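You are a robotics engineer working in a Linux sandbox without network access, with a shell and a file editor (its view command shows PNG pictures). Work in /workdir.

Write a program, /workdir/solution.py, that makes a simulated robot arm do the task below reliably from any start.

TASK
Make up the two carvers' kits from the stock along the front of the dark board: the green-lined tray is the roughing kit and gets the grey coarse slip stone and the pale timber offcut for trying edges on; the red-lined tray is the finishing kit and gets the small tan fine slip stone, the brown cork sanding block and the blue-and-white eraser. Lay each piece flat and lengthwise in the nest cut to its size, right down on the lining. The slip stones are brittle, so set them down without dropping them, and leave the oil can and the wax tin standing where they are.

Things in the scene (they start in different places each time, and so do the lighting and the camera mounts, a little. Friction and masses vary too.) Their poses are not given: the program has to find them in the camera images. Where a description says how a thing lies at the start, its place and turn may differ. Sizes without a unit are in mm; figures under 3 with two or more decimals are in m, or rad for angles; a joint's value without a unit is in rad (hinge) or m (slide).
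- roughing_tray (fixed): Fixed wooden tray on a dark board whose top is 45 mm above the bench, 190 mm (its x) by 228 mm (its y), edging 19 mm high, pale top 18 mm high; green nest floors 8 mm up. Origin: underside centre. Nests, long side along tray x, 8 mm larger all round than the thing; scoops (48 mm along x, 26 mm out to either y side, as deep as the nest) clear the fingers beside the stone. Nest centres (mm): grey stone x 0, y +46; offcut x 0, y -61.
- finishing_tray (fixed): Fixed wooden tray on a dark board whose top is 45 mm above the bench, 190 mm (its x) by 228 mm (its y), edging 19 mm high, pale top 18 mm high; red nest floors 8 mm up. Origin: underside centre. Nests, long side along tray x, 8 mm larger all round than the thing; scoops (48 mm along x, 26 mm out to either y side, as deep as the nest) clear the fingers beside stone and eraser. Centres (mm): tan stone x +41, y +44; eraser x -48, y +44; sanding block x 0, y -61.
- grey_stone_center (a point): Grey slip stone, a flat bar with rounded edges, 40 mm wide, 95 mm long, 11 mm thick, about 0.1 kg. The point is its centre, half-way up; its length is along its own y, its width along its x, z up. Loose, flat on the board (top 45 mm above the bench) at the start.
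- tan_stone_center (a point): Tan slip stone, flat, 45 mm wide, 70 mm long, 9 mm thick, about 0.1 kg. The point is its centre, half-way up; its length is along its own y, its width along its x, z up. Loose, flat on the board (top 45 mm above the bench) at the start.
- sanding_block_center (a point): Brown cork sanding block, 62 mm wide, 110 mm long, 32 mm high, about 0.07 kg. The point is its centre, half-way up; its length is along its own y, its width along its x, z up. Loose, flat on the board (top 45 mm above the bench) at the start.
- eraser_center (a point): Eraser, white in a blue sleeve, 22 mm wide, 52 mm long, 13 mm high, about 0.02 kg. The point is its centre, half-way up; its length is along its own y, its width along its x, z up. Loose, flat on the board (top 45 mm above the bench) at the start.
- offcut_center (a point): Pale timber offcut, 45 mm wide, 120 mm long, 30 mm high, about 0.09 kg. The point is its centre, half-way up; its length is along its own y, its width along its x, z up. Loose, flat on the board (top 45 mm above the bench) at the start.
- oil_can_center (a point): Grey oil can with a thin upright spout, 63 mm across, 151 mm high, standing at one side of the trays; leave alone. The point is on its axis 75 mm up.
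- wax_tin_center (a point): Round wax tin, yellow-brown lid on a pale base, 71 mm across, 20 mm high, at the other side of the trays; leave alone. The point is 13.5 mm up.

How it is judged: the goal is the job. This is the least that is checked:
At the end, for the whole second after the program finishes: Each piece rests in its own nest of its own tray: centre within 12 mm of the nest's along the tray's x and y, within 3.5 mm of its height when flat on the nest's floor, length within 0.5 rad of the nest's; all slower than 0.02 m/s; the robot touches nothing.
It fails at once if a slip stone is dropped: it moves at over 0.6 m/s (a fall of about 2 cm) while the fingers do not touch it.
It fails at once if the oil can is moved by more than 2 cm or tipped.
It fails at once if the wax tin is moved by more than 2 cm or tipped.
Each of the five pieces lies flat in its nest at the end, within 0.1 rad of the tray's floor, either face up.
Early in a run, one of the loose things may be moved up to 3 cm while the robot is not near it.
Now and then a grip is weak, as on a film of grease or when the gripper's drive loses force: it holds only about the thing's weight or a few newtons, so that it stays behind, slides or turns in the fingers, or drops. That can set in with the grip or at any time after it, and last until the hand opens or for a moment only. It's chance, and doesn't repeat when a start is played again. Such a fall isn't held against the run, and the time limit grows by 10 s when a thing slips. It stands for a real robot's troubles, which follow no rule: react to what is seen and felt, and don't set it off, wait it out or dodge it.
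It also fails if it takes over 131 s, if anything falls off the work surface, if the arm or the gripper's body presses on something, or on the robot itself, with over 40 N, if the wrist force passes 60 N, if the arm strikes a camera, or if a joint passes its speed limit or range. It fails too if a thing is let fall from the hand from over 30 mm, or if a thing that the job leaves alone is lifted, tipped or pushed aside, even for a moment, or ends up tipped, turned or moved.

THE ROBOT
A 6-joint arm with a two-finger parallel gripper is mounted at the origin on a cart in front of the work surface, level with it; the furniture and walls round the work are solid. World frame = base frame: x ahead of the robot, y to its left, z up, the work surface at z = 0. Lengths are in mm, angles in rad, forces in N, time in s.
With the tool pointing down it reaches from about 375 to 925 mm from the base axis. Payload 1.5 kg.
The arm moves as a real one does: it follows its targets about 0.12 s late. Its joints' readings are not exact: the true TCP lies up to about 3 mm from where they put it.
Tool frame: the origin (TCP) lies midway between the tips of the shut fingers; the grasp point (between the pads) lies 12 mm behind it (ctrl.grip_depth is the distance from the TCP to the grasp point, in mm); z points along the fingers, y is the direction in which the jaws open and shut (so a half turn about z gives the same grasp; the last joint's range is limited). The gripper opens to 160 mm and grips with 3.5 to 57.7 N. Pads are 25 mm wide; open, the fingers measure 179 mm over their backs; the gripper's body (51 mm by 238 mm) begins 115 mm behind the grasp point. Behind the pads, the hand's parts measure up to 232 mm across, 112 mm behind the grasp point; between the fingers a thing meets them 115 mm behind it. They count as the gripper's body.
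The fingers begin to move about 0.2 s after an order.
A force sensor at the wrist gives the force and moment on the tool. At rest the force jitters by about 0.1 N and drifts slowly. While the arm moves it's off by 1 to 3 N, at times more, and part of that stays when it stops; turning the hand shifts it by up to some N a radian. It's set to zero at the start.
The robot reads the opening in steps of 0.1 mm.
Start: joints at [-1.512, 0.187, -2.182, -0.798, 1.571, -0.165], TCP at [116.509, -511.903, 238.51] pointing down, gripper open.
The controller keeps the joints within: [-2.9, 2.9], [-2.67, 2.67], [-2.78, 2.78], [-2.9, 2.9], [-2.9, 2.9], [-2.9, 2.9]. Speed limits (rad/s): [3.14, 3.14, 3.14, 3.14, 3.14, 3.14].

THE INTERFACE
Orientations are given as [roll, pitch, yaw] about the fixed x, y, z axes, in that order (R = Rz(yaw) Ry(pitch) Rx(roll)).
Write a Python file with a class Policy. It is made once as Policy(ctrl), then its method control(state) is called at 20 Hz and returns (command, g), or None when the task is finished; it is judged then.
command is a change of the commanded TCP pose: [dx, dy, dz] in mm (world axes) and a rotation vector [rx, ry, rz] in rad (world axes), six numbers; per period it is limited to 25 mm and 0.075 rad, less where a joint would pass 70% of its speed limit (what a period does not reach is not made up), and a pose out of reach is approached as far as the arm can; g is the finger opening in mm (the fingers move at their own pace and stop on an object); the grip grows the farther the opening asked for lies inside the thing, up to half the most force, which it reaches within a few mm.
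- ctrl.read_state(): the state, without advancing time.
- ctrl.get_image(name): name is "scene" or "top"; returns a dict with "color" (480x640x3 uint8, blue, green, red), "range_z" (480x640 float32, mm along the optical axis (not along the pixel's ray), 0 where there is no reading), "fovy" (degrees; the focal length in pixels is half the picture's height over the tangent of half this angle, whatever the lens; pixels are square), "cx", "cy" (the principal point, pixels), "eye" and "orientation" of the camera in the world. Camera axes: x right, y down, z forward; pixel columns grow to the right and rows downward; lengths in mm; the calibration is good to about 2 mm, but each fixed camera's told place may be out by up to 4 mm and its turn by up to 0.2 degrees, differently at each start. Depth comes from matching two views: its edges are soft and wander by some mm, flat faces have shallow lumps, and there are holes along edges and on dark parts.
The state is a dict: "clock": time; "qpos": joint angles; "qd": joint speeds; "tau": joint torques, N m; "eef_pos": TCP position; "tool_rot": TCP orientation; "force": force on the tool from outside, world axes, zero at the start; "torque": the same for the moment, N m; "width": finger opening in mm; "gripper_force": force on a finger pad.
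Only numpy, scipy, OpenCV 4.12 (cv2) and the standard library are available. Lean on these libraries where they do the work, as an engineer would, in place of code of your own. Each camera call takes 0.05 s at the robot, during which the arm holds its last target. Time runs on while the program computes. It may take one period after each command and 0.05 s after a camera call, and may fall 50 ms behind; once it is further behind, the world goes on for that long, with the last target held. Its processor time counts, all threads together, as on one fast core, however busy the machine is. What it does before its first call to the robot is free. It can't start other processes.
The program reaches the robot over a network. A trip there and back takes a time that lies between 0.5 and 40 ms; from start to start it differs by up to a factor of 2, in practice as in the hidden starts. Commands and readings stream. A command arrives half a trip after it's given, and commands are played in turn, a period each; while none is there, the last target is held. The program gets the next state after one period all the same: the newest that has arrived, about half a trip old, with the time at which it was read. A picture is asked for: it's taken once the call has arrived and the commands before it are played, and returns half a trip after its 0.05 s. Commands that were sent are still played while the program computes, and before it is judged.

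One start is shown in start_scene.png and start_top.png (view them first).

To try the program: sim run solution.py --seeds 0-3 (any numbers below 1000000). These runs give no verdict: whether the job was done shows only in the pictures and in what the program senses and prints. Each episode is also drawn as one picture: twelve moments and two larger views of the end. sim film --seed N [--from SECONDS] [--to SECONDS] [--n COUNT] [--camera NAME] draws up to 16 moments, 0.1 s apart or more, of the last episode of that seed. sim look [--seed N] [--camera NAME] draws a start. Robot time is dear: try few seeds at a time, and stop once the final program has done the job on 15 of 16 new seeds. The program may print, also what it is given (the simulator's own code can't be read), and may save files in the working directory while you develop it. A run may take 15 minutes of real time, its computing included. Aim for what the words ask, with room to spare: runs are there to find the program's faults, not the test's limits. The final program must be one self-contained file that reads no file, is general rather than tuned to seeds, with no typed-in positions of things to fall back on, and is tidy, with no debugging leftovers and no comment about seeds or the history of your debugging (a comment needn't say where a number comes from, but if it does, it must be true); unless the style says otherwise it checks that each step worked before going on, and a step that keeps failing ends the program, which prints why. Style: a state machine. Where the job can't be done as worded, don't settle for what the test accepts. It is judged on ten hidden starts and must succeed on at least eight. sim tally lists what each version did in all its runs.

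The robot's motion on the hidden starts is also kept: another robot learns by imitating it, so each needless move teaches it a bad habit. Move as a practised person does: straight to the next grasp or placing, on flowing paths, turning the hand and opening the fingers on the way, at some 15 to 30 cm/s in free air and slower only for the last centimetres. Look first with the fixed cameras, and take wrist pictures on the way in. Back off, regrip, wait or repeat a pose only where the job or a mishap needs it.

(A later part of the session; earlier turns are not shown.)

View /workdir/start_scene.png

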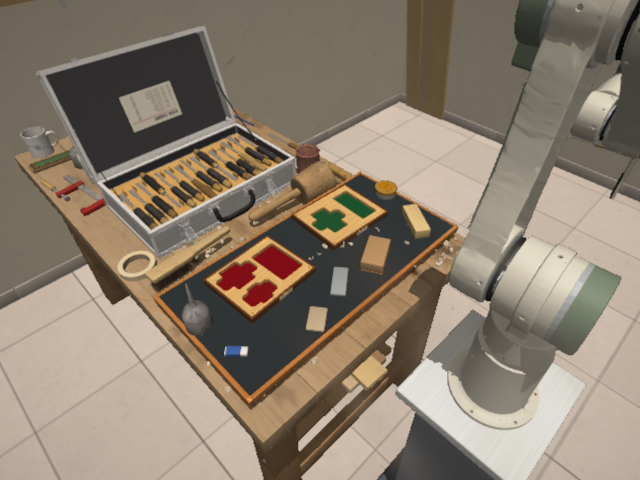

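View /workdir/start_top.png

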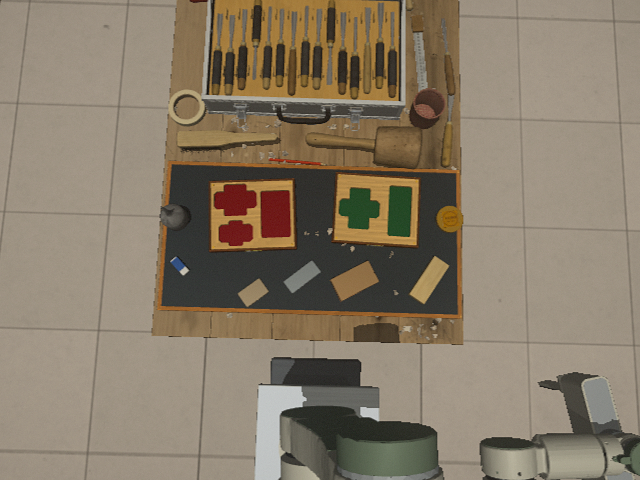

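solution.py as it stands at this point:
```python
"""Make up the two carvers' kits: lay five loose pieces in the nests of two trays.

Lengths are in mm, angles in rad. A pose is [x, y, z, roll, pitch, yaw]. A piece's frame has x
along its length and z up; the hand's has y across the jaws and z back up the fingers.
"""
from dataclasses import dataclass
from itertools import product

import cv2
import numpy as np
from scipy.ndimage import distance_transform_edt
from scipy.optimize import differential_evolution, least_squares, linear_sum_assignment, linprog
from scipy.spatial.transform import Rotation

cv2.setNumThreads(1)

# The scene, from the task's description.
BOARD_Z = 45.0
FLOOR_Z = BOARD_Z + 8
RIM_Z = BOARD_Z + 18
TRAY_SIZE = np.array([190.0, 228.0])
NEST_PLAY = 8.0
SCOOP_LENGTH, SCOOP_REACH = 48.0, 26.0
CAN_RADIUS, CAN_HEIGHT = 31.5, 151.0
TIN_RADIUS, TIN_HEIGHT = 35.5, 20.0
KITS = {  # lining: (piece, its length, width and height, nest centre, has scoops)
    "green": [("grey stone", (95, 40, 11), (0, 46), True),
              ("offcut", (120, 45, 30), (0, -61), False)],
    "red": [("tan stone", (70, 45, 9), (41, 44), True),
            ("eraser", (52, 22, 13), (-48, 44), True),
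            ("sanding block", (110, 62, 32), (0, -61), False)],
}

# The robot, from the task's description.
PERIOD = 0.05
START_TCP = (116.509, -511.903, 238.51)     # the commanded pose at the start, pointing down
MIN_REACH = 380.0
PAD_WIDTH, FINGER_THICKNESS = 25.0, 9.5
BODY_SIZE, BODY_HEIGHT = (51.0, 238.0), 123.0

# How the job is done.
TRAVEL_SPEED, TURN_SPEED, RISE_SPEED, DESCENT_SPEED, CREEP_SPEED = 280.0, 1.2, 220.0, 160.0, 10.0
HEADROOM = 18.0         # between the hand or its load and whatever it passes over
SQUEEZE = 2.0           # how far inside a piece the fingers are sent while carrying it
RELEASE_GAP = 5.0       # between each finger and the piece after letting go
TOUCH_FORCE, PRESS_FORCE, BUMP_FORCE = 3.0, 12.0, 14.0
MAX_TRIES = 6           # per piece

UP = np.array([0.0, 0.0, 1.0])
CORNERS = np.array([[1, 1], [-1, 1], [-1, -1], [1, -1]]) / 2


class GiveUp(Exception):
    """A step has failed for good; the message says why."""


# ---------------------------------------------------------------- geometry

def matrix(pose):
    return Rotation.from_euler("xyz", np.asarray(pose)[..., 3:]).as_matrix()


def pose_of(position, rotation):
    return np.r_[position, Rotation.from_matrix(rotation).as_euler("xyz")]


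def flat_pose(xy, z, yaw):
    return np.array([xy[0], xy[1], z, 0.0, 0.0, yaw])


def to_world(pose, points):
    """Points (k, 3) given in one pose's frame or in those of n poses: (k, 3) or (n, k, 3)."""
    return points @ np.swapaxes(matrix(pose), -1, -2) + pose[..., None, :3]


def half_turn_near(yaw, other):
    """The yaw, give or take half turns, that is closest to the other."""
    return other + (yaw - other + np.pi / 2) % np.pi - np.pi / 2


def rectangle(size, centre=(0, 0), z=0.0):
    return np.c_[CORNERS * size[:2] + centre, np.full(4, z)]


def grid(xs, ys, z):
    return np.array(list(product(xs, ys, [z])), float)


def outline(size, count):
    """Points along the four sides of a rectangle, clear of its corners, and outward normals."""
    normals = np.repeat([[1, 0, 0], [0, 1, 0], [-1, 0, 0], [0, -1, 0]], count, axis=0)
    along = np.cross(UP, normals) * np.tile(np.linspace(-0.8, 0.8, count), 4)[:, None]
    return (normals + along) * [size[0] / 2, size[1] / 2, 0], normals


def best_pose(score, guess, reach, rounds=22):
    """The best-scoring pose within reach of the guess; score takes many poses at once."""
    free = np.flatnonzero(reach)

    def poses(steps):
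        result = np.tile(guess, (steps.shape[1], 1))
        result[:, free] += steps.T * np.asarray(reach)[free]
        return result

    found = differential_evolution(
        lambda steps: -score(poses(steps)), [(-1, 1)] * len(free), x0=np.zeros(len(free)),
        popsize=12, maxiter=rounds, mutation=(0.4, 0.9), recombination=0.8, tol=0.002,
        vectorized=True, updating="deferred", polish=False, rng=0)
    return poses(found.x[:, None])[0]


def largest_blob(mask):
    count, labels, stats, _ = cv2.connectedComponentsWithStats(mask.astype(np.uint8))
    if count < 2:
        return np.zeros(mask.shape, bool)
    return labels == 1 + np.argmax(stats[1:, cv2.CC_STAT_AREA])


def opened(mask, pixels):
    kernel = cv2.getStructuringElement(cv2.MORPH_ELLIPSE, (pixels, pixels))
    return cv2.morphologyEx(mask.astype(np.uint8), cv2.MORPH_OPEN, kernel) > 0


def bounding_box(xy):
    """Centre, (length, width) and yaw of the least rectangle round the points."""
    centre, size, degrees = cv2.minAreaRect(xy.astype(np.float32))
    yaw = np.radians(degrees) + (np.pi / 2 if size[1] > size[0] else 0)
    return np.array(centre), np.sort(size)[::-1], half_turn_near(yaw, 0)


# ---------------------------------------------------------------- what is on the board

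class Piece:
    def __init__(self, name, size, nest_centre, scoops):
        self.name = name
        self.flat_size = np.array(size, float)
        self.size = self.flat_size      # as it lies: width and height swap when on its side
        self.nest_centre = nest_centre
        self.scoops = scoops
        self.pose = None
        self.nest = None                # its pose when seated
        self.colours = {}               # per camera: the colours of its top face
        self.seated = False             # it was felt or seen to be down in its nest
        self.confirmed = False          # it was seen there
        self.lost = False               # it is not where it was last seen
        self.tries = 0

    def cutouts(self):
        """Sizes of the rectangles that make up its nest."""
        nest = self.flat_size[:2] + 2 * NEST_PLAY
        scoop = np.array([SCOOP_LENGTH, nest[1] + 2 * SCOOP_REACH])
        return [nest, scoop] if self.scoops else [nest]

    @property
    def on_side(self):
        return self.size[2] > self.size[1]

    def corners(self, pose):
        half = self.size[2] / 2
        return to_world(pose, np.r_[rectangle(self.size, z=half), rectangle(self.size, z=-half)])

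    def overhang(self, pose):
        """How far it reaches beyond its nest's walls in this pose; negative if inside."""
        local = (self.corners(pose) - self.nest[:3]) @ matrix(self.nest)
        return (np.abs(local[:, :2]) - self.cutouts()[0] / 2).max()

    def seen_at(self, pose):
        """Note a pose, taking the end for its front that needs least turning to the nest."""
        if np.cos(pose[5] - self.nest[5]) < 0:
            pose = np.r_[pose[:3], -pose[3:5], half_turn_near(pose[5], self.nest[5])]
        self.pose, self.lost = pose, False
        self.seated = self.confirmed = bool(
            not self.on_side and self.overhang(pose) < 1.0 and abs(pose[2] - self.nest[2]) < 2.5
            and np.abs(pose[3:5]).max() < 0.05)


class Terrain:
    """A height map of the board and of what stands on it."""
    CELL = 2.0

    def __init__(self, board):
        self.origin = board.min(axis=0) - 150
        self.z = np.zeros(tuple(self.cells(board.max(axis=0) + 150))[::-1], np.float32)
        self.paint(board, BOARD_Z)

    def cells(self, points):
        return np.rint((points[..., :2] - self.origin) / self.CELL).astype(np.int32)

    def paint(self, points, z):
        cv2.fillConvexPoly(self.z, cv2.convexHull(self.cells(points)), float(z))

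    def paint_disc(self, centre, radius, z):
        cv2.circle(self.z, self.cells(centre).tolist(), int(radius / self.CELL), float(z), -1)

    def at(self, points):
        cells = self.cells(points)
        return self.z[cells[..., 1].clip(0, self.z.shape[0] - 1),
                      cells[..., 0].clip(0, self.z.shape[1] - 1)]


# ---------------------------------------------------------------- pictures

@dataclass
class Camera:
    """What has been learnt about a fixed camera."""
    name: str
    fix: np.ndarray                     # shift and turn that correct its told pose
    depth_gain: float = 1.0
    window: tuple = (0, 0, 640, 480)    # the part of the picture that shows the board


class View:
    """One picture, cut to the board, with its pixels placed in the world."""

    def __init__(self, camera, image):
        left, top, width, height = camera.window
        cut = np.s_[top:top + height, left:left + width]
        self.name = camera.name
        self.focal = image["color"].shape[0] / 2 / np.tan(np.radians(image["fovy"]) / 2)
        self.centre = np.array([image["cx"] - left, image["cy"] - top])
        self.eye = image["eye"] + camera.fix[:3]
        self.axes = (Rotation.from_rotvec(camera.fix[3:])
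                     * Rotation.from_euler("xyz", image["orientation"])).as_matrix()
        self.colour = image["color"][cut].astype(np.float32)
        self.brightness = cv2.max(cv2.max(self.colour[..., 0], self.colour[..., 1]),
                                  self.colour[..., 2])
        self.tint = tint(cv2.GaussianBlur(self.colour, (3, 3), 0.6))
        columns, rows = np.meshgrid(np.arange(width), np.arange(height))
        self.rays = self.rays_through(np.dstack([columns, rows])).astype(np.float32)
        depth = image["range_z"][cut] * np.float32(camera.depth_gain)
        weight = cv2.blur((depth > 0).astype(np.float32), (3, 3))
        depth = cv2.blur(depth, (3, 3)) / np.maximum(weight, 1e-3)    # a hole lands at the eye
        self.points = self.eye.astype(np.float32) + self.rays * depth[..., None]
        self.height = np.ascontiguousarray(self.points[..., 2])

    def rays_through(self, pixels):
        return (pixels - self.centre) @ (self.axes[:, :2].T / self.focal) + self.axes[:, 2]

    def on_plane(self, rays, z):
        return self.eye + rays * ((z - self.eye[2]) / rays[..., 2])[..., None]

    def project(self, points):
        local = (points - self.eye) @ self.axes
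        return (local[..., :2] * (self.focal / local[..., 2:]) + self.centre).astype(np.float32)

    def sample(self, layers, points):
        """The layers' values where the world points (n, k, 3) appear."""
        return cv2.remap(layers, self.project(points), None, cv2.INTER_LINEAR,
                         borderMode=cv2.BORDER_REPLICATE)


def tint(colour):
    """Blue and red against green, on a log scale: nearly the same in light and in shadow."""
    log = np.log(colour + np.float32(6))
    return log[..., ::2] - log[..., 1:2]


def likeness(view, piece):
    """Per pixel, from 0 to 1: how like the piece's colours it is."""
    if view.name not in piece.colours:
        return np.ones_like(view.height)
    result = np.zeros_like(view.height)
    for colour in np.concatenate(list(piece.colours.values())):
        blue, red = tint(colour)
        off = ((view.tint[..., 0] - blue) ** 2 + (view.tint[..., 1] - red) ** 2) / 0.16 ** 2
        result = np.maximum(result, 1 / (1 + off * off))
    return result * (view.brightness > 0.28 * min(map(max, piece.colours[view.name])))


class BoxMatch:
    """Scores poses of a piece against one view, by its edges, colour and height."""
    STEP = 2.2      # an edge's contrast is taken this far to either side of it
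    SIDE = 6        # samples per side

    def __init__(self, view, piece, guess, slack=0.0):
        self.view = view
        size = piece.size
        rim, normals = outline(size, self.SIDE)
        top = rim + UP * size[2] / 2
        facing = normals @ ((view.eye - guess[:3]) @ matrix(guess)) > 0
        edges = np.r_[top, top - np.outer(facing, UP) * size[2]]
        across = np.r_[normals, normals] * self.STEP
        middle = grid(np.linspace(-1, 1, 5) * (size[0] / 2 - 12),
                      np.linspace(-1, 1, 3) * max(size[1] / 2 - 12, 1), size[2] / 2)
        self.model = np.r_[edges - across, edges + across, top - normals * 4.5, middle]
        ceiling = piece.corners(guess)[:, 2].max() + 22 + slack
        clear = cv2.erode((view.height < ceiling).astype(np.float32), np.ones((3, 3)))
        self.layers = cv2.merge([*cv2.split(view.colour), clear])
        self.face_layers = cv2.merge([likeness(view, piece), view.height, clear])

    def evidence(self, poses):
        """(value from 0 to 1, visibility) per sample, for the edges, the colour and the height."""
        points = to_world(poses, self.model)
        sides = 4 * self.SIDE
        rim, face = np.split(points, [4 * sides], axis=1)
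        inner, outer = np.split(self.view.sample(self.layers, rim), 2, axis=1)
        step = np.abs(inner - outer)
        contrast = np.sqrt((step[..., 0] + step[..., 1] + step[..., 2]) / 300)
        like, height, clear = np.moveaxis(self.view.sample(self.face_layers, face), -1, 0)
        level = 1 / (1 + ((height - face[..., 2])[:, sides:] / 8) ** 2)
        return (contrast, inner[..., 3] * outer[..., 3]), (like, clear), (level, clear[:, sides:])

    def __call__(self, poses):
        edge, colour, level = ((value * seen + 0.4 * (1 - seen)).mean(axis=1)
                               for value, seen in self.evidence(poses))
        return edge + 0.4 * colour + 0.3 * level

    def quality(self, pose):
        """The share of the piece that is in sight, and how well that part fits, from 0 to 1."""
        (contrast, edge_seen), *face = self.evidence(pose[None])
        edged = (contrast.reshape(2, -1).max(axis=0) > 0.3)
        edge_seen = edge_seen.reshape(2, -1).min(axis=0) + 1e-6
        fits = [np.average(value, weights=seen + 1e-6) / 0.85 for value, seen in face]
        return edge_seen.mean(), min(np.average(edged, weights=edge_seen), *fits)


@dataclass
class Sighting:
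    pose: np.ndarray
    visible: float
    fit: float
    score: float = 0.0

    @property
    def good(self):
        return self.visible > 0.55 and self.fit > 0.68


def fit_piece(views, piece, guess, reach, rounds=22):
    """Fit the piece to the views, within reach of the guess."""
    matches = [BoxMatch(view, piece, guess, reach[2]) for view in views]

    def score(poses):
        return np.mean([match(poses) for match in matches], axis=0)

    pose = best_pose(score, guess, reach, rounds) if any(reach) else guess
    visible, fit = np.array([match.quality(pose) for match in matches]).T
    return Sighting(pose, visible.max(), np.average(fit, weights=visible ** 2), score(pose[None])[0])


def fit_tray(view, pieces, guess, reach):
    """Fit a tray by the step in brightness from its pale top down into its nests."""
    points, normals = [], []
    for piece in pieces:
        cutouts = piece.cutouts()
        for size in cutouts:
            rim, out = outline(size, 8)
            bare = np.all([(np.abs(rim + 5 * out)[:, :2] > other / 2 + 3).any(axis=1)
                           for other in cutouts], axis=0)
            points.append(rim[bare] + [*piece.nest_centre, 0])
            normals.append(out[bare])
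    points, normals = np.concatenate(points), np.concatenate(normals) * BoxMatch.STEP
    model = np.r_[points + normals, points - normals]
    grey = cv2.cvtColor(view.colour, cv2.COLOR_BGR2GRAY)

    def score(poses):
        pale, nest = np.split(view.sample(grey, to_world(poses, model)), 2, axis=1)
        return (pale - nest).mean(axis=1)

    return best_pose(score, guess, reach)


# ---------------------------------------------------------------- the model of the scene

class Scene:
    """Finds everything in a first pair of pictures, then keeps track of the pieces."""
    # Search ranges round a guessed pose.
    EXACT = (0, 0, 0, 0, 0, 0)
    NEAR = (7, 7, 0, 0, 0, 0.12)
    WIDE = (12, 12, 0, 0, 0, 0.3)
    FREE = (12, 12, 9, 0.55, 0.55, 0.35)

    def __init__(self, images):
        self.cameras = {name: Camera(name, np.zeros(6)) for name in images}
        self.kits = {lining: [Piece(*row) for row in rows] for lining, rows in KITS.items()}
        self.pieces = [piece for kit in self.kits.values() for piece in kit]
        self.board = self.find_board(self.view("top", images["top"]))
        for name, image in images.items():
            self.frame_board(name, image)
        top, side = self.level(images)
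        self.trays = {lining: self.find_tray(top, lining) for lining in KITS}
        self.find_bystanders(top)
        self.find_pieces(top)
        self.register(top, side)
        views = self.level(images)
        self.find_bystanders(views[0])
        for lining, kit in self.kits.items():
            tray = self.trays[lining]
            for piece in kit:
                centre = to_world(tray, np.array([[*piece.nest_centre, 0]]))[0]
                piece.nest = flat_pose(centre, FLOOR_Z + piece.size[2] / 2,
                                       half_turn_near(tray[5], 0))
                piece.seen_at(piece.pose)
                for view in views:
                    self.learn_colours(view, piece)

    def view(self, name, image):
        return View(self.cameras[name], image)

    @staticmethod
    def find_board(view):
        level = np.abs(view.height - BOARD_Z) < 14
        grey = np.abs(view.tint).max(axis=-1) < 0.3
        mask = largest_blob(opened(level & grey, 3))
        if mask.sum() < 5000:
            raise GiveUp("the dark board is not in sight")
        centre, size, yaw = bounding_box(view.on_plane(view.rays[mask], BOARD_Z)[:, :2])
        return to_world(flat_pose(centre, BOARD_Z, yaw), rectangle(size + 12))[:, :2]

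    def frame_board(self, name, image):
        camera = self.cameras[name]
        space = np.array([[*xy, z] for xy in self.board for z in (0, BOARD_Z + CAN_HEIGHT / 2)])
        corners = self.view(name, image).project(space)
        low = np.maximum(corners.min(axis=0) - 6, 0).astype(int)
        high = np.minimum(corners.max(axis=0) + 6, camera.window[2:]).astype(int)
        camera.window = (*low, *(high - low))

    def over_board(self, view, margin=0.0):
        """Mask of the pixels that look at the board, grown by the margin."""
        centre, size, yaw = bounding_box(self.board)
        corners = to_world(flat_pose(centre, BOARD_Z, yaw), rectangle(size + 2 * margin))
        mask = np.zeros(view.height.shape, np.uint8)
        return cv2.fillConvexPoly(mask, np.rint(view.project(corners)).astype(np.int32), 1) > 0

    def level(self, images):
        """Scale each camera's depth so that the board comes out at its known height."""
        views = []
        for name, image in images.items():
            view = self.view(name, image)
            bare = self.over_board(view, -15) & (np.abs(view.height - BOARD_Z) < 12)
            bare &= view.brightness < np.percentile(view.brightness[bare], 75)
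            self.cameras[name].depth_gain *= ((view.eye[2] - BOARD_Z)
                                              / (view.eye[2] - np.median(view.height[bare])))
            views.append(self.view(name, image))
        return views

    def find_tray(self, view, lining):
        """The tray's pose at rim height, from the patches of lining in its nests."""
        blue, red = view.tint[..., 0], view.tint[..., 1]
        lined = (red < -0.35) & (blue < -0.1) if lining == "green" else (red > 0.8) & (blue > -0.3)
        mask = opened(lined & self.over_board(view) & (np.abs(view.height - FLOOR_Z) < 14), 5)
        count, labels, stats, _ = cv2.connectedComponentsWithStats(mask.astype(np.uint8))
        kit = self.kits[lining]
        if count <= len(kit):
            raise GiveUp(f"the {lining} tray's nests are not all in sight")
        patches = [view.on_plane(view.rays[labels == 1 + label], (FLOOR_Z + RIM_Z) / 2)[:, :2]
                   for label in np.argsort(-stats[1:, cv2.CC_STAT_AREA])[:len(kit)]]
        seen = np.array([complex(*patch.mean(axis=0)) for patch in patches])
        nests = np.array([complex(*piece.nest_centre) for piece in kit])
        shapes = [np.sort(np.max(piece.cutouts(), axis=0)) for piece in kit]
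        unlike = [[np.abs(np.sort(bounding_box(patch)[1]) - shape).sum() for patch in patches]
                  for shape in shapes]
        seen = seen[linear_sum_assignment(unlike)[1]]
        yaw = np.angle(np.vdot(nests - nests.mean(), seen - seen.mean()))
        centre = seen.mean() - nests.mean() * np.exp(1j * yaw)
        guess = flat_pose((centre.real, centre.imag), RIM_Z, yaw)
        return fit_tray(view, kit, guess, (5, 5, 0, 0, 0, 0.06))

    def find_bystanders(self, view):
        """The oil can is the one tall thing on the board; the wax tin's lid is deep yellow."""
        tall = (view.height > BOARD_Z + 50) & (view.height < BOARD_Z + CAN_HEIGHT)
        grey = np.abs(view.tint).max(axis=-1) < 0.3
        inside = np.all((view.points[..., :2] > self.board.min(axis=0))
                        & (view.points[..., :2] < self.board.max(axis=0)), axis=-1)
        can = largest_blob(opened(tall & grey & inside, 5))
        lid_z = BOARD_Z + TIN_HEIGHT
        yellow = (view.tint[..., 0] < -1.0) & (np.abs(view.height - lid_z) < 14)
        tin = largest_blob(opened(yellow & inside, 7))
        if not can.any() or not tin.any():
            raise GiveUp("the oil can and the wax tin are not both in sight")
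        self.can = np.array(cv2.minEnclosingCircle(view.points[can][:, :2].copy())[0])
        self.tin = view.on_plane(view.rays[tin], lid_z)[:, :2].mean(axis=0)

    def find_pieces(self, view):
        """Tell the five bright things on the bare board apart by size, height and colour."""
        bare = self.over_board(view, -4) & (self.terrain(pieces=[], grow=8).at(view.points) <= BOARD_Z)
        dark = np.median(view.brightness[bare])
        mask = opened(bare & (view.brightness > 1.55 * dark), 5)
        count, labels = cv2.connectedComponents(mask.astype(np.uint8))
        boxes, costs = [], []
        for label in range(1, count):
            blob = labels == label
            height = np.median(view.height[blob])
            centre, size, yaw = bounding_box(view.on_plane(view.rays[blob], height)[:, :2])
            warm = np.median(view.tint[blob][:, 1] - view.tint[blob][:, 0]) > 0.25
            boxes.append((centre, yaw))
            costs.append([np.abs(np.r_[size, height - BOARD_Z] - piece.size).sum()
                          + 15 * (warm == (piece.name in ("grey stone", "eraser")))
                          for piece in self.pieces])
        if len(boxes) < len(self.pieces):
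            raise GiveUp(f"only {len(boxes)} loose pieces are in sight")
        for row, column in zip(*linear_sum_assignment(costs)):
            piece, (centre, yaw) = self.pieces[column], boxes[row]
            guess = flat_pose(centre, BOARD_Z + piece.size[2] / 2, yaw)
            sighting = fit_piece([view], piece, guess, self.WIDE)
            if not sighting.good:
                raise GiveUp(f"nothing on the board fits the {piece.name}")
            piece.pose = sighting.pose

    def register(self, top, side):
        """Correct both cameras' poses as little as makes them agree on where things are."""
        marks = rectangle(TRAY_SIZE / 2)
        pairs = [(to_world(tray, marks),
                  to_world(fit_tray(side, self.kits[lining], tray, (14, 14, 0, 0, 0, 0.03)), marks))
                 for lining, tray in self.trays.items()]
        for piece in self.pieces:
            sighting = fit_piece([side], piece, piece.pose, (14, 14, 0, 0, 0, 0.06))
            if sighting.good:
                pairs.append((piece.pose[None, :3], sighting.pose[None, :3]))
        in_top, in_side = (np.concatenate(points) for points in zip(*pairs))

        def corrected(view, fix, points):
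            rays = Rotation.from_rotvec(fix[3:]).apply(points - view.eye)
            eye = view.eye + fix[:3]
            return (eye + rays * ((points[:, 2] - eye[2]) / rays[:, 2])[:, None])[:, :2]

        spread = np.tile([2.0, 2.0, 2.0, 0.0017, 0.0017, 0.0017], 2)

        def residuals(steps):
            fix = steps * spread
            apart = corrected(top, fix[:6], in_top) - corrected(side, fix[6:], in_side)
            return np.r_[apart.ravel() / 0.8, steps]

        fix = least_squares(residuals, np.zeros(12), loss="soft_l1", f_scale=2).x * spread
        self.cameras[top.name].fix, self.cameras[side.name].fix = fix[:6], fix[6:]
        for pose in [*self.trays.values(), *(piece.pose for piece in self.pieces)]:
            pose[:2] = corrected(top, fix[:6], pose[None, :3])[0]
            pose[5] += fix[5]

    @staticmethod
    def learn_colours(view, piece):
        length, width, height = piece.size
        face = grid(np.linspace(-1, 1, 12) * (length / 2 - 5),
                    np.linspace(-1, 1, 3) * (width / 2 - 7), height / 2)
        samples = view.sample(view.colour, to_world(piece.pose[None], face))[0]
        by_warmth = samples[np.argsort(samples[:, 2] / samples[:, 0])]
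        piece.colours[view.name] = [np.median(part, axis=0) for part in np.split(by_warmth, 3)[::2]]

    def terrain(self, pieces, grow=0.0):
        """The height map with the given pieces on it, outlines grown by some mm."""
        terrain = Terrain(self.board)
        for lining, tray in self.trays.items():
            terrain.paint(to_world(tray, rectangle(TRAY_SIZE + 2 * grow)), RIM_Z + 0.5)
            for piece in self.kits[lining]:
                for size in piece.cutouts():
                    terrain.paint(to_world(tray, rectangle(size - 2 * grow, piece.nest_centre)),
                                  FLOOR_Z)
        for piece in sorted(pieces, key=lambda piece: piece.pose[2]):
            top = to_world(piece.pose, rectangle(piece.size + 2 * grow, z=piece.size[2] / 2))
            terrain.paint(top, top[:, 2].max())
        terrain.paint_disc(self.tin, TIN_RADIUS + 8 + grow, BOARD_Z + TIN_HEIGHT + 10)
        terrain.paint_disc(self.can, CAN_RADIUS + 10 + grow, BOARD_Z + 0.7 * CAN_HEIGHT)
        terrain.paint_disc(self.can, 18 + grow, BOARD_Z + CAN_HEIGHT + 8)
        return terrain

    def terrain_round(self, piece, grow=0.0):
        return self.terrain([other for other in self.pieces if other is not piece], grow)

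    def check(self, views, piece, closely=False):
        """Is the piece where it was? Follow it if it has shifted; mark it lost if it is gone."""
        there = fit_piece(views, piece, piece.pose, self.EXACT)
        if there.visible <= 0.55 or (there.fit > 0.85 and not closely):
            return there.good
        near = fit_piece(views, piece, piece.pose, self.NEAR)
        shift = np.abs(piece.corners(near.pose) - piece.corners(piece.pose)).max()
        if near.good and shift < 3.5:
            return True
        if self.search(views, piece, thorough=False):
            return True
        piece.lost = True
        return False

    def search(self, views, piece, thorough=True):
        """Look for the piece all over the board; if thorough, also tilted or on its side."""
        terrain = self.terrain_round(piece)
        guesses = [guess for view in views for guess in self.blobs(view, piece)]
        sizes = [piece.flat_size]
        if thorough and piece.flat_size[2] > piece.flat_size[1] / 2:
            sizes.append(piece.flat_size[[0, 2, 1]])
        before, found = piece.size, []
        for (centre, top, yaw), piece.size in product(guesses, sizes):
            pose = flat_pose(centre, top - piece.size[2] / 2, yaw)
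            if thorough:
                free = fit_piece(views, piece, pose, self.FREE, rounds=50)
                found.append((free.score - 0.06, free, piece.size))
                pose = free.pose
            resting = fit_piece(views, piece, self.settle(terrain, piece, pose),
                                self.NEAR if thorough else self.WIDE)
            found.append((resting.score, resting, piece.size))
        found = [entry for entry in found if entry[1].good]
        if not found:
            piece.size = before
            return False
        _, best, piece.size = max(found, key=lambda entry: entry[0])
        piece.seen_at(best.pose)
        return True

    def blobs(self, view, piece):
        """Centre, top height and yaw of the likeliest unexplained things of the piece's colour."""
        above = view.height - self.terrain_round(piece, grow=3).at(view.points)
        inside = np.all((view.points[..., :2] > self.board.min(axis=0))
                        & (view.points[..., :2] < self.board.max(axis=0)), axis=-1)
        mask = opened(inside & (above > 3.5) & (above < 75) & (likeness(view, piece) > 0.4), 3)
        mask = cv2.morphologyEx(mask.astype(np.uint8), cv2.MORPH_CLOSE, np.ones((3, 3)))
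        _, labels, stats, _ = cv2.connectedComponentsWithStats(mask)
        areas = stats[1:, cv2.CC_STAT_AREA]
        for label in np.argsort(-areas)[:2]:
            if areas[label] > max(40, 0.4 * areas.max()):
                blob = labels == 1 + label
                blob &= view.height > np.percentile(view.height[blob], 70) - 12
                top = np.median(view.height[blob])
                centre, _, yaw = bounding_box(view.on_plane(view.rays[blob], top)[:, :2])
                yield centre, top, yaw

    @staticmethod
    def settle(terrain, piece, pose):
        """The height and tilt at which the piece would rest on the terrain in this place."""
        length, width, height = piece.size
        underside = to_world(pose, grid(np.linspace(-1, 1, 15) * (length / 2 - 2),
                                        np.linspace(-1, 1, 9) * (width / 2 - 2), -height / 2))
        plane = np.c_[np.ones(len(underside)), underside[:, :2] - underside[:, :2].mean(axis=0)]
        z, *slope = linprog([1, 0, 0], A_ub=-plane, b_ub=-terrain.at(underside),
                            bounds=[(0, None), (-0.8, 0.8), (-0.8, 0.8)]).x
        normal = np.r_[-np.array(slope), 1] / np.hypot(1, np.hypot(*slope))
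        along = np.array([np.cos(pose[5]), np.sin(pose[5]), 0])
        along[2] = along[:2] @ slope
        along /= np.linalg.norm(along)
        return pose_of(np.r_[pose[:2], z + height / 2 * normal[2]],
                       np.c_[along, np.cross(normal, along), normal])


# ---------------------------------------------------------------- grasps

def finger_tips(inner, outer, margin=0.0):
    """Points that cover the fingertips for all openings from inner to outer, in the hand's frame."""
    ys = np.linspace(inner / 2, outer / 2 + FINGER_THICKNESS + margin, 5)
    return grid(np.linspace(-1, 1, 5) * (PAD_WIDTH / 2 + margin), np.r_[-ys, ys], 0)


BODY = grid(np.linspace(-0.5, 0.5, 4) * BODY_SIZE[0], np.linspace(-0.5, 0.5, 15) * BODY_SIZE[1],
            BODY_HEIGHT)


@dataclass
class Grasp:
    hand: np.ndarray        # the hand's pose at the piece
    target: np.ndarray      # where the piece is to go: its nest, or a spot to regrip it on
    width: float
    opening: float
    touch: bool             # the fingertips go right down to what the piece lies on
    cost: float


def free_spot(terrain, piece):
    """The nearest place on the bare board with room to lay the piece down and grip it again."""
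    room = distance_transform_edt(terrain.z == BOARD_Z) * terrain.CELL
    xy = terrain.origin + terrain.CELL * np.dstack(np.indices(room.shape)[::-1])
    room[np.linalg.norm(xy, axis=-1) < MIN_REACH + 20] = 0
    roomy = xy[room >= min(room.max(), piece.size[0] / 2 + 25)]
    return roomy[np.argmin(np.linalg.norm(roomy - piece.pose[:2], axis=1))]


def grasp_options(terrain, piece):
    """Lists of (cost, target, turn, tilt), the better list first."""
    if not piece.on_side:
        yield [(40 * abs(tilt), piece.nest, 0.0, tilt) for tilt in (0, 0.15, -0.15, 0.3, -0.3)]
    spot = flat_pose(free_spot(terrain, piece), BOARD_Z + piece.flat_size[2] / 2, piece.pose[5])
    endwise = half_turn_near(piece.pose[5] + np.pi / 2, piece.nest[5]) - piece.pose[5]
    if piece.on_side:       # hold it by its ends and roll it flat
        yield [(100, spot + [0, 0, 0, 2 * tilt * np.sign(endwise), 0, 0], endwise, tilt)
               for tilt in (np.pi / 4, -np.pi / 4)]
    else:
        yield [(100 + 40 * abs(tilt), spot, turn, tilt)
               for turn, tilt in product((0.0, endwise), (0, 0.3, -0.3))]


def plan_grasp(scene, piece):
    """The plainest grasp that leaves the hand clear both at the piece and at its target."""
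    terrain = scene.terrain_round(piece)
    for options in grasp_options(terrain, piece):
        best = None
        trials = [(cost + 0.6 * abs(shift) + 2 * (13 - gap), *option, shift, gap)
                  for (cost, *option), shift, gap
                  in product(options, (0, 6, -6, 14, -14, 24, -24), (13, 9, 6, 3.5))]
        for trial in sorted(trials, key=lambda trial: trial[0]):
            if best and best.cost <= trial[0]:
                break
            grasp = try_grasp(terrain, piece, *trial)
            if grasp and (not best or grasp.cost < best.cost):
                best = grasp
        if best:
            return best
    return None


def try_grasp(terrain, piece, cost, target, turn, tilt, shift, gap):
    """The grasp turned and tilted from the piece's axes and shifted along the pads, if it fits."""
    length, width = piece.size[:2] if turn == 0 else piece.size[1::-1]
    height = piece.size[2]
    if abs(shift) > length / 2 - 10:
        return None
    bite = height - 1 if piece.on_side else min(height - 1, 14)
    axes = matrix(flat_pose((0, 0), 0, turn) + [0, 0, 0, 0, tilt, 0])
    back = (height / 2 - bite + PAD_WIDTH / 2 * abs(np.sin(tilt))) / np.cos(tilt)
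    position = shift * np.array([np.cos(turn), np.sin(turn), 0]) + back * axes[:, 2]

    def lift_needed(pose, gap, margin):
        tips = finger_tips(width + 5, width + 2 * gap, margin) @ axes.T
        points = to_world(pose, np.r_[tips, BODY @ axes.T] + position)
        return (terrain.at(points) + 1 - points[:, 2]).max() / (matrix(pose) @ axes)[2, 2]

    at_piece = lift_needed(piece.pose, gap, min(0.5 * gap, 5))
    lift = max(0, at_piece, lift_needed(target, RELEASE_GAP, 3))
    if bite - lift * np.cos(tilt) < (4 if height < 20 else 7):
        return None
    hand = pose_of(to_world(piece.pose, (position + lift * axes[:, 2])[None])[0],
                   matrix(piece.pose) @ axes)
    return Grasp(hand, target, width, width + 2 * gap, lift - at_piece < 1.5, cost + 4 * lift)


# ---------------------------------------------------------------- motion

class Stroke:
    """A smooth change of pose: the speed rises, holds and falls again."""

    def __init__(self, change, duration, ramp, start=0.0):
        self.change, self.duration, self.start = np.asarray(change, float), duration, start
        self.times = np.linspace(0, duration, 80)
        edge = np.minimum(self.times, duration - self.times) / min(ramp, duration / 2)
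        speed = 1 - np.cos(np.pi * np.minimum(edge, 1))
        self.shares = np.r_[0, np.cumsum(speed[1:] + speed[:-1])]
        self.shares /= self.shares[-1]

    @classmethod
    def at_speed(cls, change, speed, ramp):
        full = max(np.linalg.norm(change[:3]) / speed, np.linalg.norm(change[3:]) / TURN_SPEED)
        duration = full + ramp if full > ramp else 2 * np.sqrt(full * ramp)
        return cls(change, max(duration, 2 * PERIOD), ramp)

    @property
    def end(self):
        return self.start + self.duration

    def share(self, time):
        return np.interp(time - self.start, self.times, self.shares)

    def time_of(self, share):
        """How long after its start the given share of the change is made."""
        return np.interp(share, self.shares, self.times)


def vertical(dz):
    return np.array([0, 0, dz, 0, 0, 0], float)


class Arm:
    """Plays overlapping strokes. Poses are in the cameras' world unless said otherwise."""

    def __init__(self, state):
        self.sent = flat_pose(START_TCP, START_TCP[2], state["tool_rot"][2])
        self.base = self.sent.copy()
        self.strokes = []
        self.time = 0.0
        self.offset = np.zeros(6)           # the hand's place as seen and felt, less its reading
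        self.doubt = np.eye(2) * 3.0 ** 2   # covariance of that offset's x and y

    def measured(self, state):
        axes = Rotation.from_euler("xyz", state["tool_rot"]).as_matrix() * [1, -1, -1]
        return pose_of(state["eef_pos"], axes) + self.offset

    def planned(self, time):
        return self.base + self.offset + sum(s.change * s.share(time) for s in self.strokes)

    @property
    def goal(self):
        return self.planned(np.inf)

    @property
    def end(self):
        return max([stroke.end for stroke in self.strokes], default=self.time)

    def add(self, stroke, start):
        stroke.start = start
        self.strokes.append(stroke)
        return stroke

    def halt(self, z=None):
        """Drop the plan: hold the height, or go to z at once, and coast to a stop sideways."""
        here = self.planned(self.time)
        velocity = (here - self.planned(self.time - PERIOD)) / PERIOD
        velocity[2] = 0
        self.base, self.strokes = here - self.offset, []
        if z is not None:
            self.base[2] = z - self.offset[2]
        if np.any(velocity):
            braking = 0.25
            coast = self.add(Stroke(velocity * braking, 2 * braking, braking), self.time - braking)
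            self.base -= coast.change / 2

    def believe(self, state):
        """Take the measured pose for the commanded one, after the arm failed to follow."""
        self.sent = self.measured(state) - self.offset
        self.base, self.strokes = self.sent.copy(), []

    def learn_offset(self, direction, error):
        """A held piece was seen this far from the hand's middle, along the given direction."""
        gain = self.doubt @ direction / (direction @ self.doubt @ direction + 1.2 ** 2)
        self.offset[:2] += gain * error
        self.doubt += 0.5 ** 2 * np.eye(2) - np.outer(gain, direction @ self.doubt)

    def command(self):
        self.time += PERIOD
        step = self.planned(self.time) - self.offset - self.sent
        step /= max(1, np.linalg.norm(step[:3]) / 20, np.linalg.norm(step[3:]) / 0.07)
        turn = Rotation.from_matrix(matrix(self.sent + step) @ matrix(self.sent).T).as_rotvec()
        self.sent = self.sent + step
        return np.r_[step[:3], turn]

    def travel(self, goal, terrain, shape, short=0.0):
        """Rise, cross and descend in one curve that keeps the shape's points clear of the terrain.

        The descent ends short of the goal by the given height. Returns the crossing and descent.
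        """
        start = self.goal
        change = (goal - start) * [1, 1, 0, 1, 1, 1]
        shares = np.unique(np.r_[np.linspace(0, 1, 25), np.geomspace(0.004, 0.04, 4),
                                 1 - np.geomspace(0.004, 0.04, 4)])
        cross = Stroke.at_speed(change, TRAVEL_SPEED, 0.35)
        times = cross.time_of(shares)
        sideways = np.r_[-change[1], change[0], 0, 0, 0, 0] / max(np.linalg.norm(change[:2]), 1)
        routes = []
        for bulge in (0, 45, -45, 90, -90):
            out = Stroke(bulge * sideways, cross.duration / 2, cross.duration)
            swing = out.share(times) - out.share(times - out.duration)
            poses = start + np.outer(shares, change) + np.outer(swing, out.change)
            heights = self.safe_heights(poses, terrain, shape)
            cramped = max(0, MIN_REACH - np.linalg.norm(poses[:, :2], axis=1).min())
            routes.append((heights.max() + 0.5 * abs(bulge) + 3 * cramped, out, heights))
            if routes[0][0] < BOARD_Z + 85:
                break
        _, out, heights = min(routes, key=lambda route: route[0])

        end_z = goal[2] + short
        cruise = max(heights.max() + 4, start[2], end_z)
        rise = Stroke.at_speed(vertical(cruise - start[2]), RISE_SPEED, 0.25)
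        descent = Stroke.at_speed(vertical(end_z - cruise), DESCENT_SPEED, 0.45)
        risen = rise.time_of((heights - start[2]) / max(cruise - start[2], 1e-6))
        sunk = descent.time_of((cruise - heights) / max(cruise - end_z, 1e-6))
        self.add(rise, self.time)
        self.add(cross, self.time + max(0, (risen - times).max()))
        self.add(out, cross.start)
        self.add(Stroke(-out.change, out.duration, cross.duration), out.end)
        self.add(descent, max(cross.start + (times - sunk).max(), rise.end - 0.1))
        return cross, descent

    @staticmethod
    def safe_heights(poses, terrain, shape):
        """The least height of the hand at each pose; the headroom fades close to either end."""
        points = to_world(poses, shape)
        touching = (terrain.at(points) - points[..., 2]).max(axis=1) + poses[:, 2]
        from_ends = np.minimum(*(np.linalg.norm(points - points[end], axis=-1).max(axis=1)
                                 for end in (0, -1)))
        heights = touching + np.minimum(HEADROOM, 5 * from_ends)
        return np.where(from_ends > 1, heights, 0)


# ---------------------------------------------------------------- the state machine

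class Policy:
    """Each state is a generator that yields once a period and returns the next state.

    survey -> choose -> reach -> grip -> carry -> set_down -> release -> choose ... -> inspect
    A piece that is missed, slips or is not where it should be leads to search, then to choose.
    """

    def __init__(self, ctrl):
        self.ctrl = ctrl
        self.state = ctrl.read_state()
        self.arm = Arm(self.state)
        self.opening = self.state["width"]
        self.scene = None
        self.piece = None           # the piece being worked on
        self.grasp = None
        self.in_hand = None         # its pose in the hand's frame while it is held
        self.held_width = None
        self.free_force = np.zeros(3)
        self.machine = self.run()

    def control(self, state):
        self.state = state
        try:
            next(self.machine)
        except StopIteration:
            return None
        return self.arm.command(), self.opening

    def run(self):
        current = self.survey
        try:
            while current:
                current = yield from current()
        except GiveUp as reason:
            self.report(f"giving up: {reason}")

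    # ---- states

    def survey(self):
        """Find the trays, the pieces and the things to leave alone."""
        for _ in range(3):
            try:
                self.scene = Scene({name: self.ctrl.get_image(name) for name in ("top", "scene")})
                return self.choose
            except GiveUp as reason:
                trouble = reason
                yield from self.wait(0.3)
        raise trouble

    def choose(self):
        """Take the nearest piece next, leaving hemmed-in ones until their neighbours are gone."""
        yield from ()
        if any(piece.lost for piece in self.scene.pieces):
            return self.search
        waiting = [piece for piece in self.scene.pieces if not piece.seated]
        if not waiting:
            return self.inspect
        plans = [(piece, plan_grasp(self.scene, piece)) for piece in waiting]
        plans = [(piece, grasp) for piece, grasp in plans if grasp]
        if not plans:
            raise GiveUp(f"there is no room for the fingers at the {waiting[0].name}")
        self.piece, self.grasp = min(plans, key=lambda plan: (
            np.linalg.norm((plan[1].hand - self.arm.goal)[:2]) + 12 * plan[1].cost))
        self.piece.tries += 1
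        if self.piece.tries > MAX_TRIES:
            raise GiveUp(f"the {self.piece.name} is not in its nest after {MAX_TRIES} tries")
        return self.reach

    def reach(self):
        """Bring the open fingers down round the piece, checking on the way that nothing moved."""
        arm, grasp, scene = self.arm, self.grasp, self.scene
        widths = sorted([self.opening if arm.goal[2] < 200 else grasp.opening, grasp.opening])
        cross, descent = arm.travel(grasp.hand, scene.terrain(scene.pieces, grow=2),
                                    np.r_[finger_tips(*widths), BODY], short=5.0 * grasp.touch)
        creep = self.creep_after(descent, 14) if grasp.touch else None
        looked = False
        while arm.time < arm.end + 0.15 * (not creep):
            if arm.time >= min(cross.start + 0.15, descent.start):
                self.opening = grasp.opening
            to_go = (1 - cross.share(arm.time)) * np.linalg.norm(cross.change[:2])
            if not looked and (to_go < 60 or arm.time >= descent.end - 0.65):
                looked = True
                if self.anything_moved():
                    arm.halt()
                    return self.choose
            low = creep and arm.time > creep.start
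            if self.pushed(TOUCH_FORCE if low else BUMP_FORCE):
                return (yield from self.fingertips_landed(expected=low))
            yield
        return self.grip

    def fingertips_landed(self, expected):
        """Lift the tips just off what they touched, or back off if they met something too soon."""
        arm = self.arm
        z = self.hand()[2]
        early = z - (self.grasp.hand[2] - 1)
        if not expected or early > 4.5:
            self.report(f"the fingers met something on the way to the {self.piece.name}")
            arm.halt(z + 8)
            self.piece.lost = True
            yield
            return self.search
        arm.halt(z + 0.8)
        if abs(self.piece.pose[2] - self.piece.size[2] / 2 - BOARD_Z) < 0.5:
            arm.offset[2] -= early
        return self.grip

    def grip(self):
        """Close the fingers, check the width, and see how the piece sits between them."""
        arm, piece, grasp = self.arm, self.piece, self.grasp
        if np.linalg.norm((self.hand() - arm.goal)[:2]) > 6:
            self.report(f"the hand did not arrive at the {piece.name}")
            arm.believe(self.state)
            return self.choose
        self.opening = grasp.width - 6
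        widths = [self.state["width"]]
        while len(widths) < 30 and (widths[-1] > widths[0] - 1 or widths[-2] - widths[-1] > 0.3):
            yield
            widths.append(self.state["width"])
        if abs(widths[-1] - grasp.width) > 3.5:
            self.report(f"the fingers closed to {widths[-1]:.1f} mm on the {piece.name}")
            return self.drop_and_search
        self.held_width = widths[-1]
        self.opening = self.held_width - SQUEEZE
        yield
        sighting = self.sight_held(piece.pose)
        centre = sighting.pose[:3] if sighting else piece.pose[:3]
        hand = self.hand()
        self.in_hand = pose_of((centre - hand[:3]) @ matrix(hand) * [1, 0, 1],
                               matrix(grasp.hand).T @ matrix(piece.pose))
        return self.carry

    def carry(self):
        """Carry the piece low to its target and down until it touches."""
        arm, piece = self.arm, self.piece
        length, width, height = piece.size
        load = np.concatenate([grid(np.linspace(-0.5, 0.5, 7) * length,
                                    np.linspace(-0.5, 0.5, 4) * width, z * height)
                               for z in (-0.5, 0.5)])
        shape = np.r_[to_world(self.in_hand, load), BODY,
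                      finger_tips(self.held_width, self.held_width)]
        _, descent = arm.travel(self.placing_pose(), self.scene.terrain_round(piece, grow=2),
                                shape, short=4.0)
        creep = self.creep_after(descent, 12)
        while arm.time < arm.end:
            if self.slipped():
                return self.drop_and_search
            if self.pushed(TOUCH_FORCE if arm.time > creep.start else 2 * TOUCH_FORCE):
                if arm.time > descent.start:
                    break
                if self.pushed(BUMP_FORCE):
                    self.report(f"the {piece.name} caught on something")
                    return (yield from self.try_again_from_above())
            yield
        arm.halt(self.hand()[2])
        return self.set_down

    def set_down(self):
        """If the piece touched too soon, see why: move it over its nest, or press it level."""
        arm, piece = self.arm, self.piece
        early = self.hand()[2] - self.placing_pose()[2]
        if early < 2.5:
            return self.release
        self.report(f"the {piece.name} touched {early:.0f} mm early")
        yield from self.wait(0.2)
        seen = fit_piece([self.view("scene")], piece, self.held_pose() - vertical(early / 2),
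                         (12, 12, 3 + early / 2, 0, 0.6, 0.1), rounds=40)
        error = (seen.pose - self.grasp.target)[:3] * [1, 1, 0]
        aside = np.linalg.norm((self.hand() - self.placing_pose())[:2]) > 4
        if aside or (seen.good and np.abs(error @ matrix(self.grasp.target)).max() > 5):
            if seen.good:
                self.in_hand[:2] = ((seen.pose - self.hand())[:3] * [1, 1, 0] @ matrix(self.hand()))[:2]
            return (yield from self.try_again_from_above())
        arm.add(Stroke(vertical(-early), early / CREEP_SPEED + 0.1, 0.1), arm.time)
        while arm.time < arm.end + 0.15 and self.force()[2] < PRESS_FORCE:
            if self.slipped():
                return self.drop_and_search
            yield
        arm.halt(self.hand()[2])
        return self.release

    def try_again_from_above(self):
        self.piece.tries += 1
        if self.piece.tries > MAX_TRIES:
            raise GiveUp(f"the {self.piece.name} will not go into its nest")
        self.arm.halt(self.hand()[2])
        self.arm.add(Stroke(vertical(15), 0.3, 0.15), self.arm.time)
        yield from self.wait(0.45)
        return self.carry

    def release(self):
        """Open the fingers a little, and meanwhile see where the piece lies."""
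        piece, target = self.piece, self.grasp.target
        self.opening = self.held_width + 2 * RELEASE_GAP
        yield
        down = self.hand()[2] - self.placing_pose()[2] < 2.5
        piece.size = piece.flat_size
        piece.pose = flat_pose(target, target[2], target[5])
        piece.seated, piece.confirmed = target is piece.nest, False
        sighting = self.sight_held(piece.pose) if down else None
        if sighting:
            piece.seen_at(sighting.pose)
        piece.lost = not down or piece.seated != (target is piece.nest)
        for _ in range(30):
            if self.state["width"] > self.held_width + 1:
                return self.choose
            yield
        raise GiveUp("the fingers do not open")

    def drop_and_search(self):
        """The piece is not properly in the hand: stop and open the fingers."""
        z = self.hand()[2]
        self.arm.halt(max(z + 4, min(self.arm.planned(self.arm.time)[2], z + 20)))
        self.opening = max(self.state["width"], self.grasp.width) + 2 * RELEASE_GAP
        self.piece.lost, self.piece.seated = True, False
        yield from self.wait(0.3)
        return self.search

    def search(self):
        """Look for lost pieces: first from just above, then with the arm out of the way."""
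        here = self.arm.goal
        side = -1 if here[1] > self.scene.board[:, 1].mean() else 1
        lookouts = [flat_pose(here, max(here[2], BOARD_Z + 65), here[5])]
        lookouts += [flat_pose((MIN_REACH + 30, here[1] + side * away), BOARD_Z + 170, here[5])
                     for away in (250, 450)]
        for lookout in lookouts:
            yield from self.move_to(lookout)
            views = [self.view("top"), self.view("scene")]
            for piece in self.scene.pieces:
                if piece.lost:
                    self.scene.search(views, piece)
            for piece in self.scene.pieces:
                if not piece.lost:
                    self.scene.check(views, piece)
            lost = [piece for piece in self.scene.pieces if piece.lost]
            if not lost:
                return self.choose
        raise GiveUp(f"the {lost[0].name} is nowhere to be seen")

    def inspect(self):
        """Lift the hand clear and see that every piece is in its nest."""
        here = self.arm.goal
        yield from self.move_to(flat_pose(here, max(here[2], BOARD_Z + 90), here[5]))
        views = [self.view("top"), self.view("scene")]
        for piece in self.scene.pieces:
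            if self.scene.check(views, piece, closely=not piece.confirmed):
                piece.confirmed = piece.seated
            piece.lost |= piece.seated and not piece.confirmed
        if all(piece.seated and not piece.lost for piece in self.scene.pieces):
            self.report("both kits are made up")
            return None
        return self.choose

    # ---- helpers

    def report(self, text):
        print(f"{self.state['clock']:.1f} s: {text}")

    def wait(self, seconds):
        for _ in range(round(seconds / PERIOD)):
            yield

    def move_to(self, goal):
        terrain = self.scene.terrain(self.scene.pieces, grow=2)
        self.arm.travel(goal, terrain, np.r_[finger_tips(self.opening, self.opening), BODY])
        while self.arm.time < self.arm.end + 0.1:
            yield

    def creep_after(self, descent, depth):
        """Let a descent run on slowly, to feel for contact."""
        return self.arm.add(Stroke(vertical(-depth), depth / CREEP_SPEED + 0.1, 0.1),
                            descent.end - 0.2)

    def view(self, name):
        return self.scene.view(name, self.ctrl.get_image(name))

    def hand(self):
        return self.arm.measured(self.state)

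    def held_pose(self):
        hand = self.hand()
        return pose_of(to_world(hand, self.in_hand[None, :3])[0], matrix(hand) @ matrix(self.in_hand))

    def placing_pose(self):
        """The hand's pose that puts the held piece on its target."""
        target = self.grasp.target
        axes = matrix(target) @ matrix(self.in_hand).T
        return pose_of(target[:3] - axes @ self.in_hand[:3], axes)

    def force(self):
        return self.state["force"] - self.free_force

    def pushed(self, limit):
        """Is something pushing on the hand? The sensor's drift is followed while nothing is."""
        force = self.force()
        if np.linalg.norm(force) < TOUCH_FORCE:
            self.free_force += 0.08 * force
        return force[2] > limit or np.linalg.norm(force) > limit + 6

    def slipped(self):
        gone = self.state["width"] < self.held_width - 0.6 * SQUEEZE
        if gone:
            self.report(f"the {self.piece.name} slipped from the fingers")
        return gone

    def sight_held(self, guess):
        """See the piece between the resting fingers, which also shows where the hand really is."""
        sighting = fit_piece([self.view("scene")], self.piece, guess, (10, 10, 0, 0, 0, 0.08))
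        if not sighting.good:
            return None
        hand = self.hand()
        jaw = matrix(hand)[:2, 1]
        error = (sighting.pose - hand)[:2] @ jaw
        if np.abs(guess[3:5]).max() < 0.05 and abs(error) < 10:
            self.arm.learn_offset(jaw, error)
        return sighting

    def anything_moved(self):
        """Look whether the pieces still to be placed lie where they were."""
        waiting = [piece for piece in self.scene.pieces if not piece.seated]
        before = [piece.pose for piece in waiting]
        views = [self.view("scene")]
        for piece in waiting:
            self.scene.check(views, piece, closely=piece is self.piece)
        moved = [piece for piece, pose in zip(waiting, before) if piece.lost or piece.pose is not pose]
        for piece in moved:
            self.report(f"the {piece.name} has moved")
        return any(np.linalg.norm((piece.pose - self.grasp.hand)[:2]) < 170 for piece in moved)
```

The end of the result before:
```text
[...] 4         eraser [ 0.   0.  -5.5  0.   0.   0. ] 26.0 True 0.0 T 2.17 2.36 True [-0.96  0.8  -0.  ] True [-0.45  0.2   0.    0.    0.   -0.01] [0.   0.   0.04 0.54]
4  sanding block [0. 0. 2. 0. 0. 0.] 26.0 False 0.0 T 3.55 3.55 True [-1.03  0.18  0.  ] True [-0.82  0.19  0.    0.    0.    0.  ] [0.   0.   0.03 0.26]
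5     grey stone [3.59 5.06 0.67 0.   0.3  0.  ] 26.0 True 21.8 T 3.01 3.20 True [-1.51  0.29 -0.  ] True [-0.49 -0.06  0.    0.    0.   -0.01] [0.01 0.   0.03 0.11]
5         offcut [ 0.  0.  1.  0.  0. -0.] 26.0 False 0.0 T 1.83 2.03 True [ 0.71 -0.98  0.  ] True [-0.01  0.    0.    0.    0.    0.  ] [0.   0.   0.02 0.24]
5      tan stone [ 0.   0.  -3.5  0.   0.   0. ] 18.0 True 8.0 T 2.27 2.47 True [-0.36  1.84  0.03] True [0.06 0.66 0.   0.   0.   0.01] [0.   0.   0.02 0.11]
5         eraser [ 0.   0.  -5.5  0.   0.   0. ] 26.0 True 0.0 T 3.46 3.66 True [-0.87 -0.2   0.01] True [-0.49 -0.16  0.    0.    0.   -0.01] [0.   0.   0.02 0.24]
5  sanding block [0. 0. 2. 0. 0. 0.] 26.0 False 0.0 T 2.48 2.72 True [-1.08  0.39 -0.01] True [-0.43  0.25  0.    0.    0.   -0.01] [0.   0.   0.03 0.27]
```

```bash
cd /workdir; python3 - <<'E'
s=open('solution.py').read()
s=s.replace('''    def travel(self, goal, terrain, shape, short=0.0):''','''    def travel(self, goal, terrain, shape, short=0.0, plumb=15.0):''')
s=s.replace('''        The descent ends short of the goal by the given height. Returns the crossing and descent.
''','''        The last `plumb` mm go straight down and end `short` mm above the goal.
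        Returns the crossing and the descent.
''')
s=s.replace("self.safe_heights(poses, terrain, shape)","self.safe_heights(poses, terrain, shape, goal[2], plumb)")
s=s.replace("def safe_heights(poses, terrain, shape):","def safe_heights(poses, terrain, shape, goal_z, plumb):")
s=s.replace('''        from_ends = np.minimum(*(np.linalg.norm(points - points[end], axis=-1).max(axis=1)
                                 for end in (0, -1)))
        heights = touching + np.minimum(HEADROOM, 5 * from_ends)
        return np.where(from_ends > 1, heights, 0)
''','''        gone, to_go = (np.linalg.norm(points - points[end], axis=-1).max(axis=1) for end in (0, -1))
        from_ends = np.minimum(gone, to_go)
        heights = np.where(from_ends > 1, touching + np.minimum(HEADROOM, 5 * from_ends), 0)
        arriving = (to_go > 1) & (to_go < 30) & (plumb > 0)
        return np.maximum(heights, arriving * (goal_z + np.minimum(plumb, 5 * to_go)))
''')
s=s.replace('''        self.arm.travel(goal, terrain, np.r_[finger_tips(self.opening, self.opening), BODY])''','''        shape = np.r_[finger_tips(self.opening, self.opening), BODY]
        self.arm.travel(goal, terrain, shape, plumb=0)''')
open('solution.py','w').write(s)
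E
sim run dev.py --seeds 0
```

```text
seed 0: ran (30.02 s, 1.95 s of it while the program computed)
  peaks (forces smoothed over 0.04 s; joint_speed as a share of its limit): {'wrist_N': 21.07, 'joint_speed': 0.46}
  printed:
    0.0 reach offcut [ 411.79 -299.56   61.      0.      0.      0.56] cost 0 open 71 
    1.9 s: the offcut has moved
          -> offcut seated False False lost False [-197.8  -146.1    -8.      0.      0.      0.56]
    1.9 reach offcut [ 412.54 -298.78   61.      0.      0.      0.53] cost 0 open 71 
          err 1.6 dir [-0.5  0.9] off [-0.7  1.2  0. ] vis 0.66 fit 0.94
          held 45.3 F 28.3 inhand [ 0.1  0.  -1.5] offz 0.0
          5.6 early -0.3 F 28.3
          err -4.0 dir [0. 1.] off [-3.6 -1.6  0. ] vis 0.91 fit 0.86
          -> offcut seated False False lost True [ 9.72 -5.    0.    0.    0.    0.07]
    5.9 search
          -> offcut seated False False lost False [ 8.05 -0.46  0.    0.    0.    0.09]
    6.4 reach offcut [ 618.39 -153.13   69.      0.      0.      0.05] cost 0 open 71 
          err -1.5 dir [-0.1  1. ] off [-3.9 -2.3  0. ] vis 0.86 fit 0.71
          held 44.9 F 28.7 inhand [ 1.6 -0.  -1.3] offz 0.0
          9.2 early 5.1 F 28.9
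    9.2 s: the offcut touched 5 mm early
          err -3.8 dir [0. 1.] off [-5.1 -3.8  0. ] vis 0.87 fit 0.81
          -> offcut seated False False lost True [ 9.41 -4.78  0.    0.    0.    0.06]
    10.5 search
          -> offcut seated False False lost False [-10.88   5.08  -5.82  -0.45  -0.15   0.06]
    11.1 reach grey stone [432.5  -98.48  46.     0.     0.     0.01] cost 0 open 66 
    12.1 s: the offcut has moved
          err 3.9 dir [-0.  1.] off [-4.7 -2.4  0.2] vis 0.83 fit 0.95
          held 39.8 F 28.8 inhand [-0.2  0.   5. ] offz 0.2
          15.8 early -0.5 F 28.8
          err 2.8 dir [0. 1.] off [-4.2 -1.4  0.2] vis 0.79 fit 0.89
          -> grey stone seated True True lost False [-0.1   2.6   0.    0.    0.   -0.02]
    16.1 search
          -> grey stone seated True True lost False [-0.1   2.6   0.    0.    0.   -0.02]
    16.7 reach tan stone [441.44  -0.98  46.     0.     0.     0.62] cost 0 open 71 
          err 2.2 dir [-0.6  0.8] off [-6.  -1.   0.2] vis 0.68 fit 0.74
          held 44.7 F 28.8 inhand [0.6 0.  4.1] offz 0.2
          22.0 early -1.2 F 16.5
          err 0.0 dir [-0.  1.] off [-6.  -1.   0.2] vis 0.79 fit 0.95
          -> tan stone seated True True lost False [ 1.45  0.59  0.    0.    0.   -0.02]
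    22.2 reach eraser [462.48 125.58  46.     0.     0.    -0.93] cost 0 open 48 
    22.3 s: the fingers met something on the way to the eraser
    22.3 search
          -> eraser seated False False lost False [105.    34.16  57.78  -0.02  -0.43  -0.06]
    22.9 reach sanding block [421.33 316.98  63.     0.     0.    -0.93] cost 0 open 88 
          err 4.3 dir [0.8 0.6] off [-3.1 -0.2  0.2] vis 0.75 fit 1.00
          held 62.4 F 28.9 inhand [-0.8  0.  -2.3] offz 0.2
          28.5 early -0.2 F 28.8
          err 1.1 dir [-0.  1.] off [-3.2  0.2  0.2] vis 0.79 fit 0.95
          -> sanding block seated True True lost False [ 1.3   1.36  0.    0.    0.   -0.01]
    28.7 s: giving up there is no room for the fingers at the eraser
    KEY 32113
seed 0 drawn, picture: /workdir/pics/film_8_0.png
1 run
```

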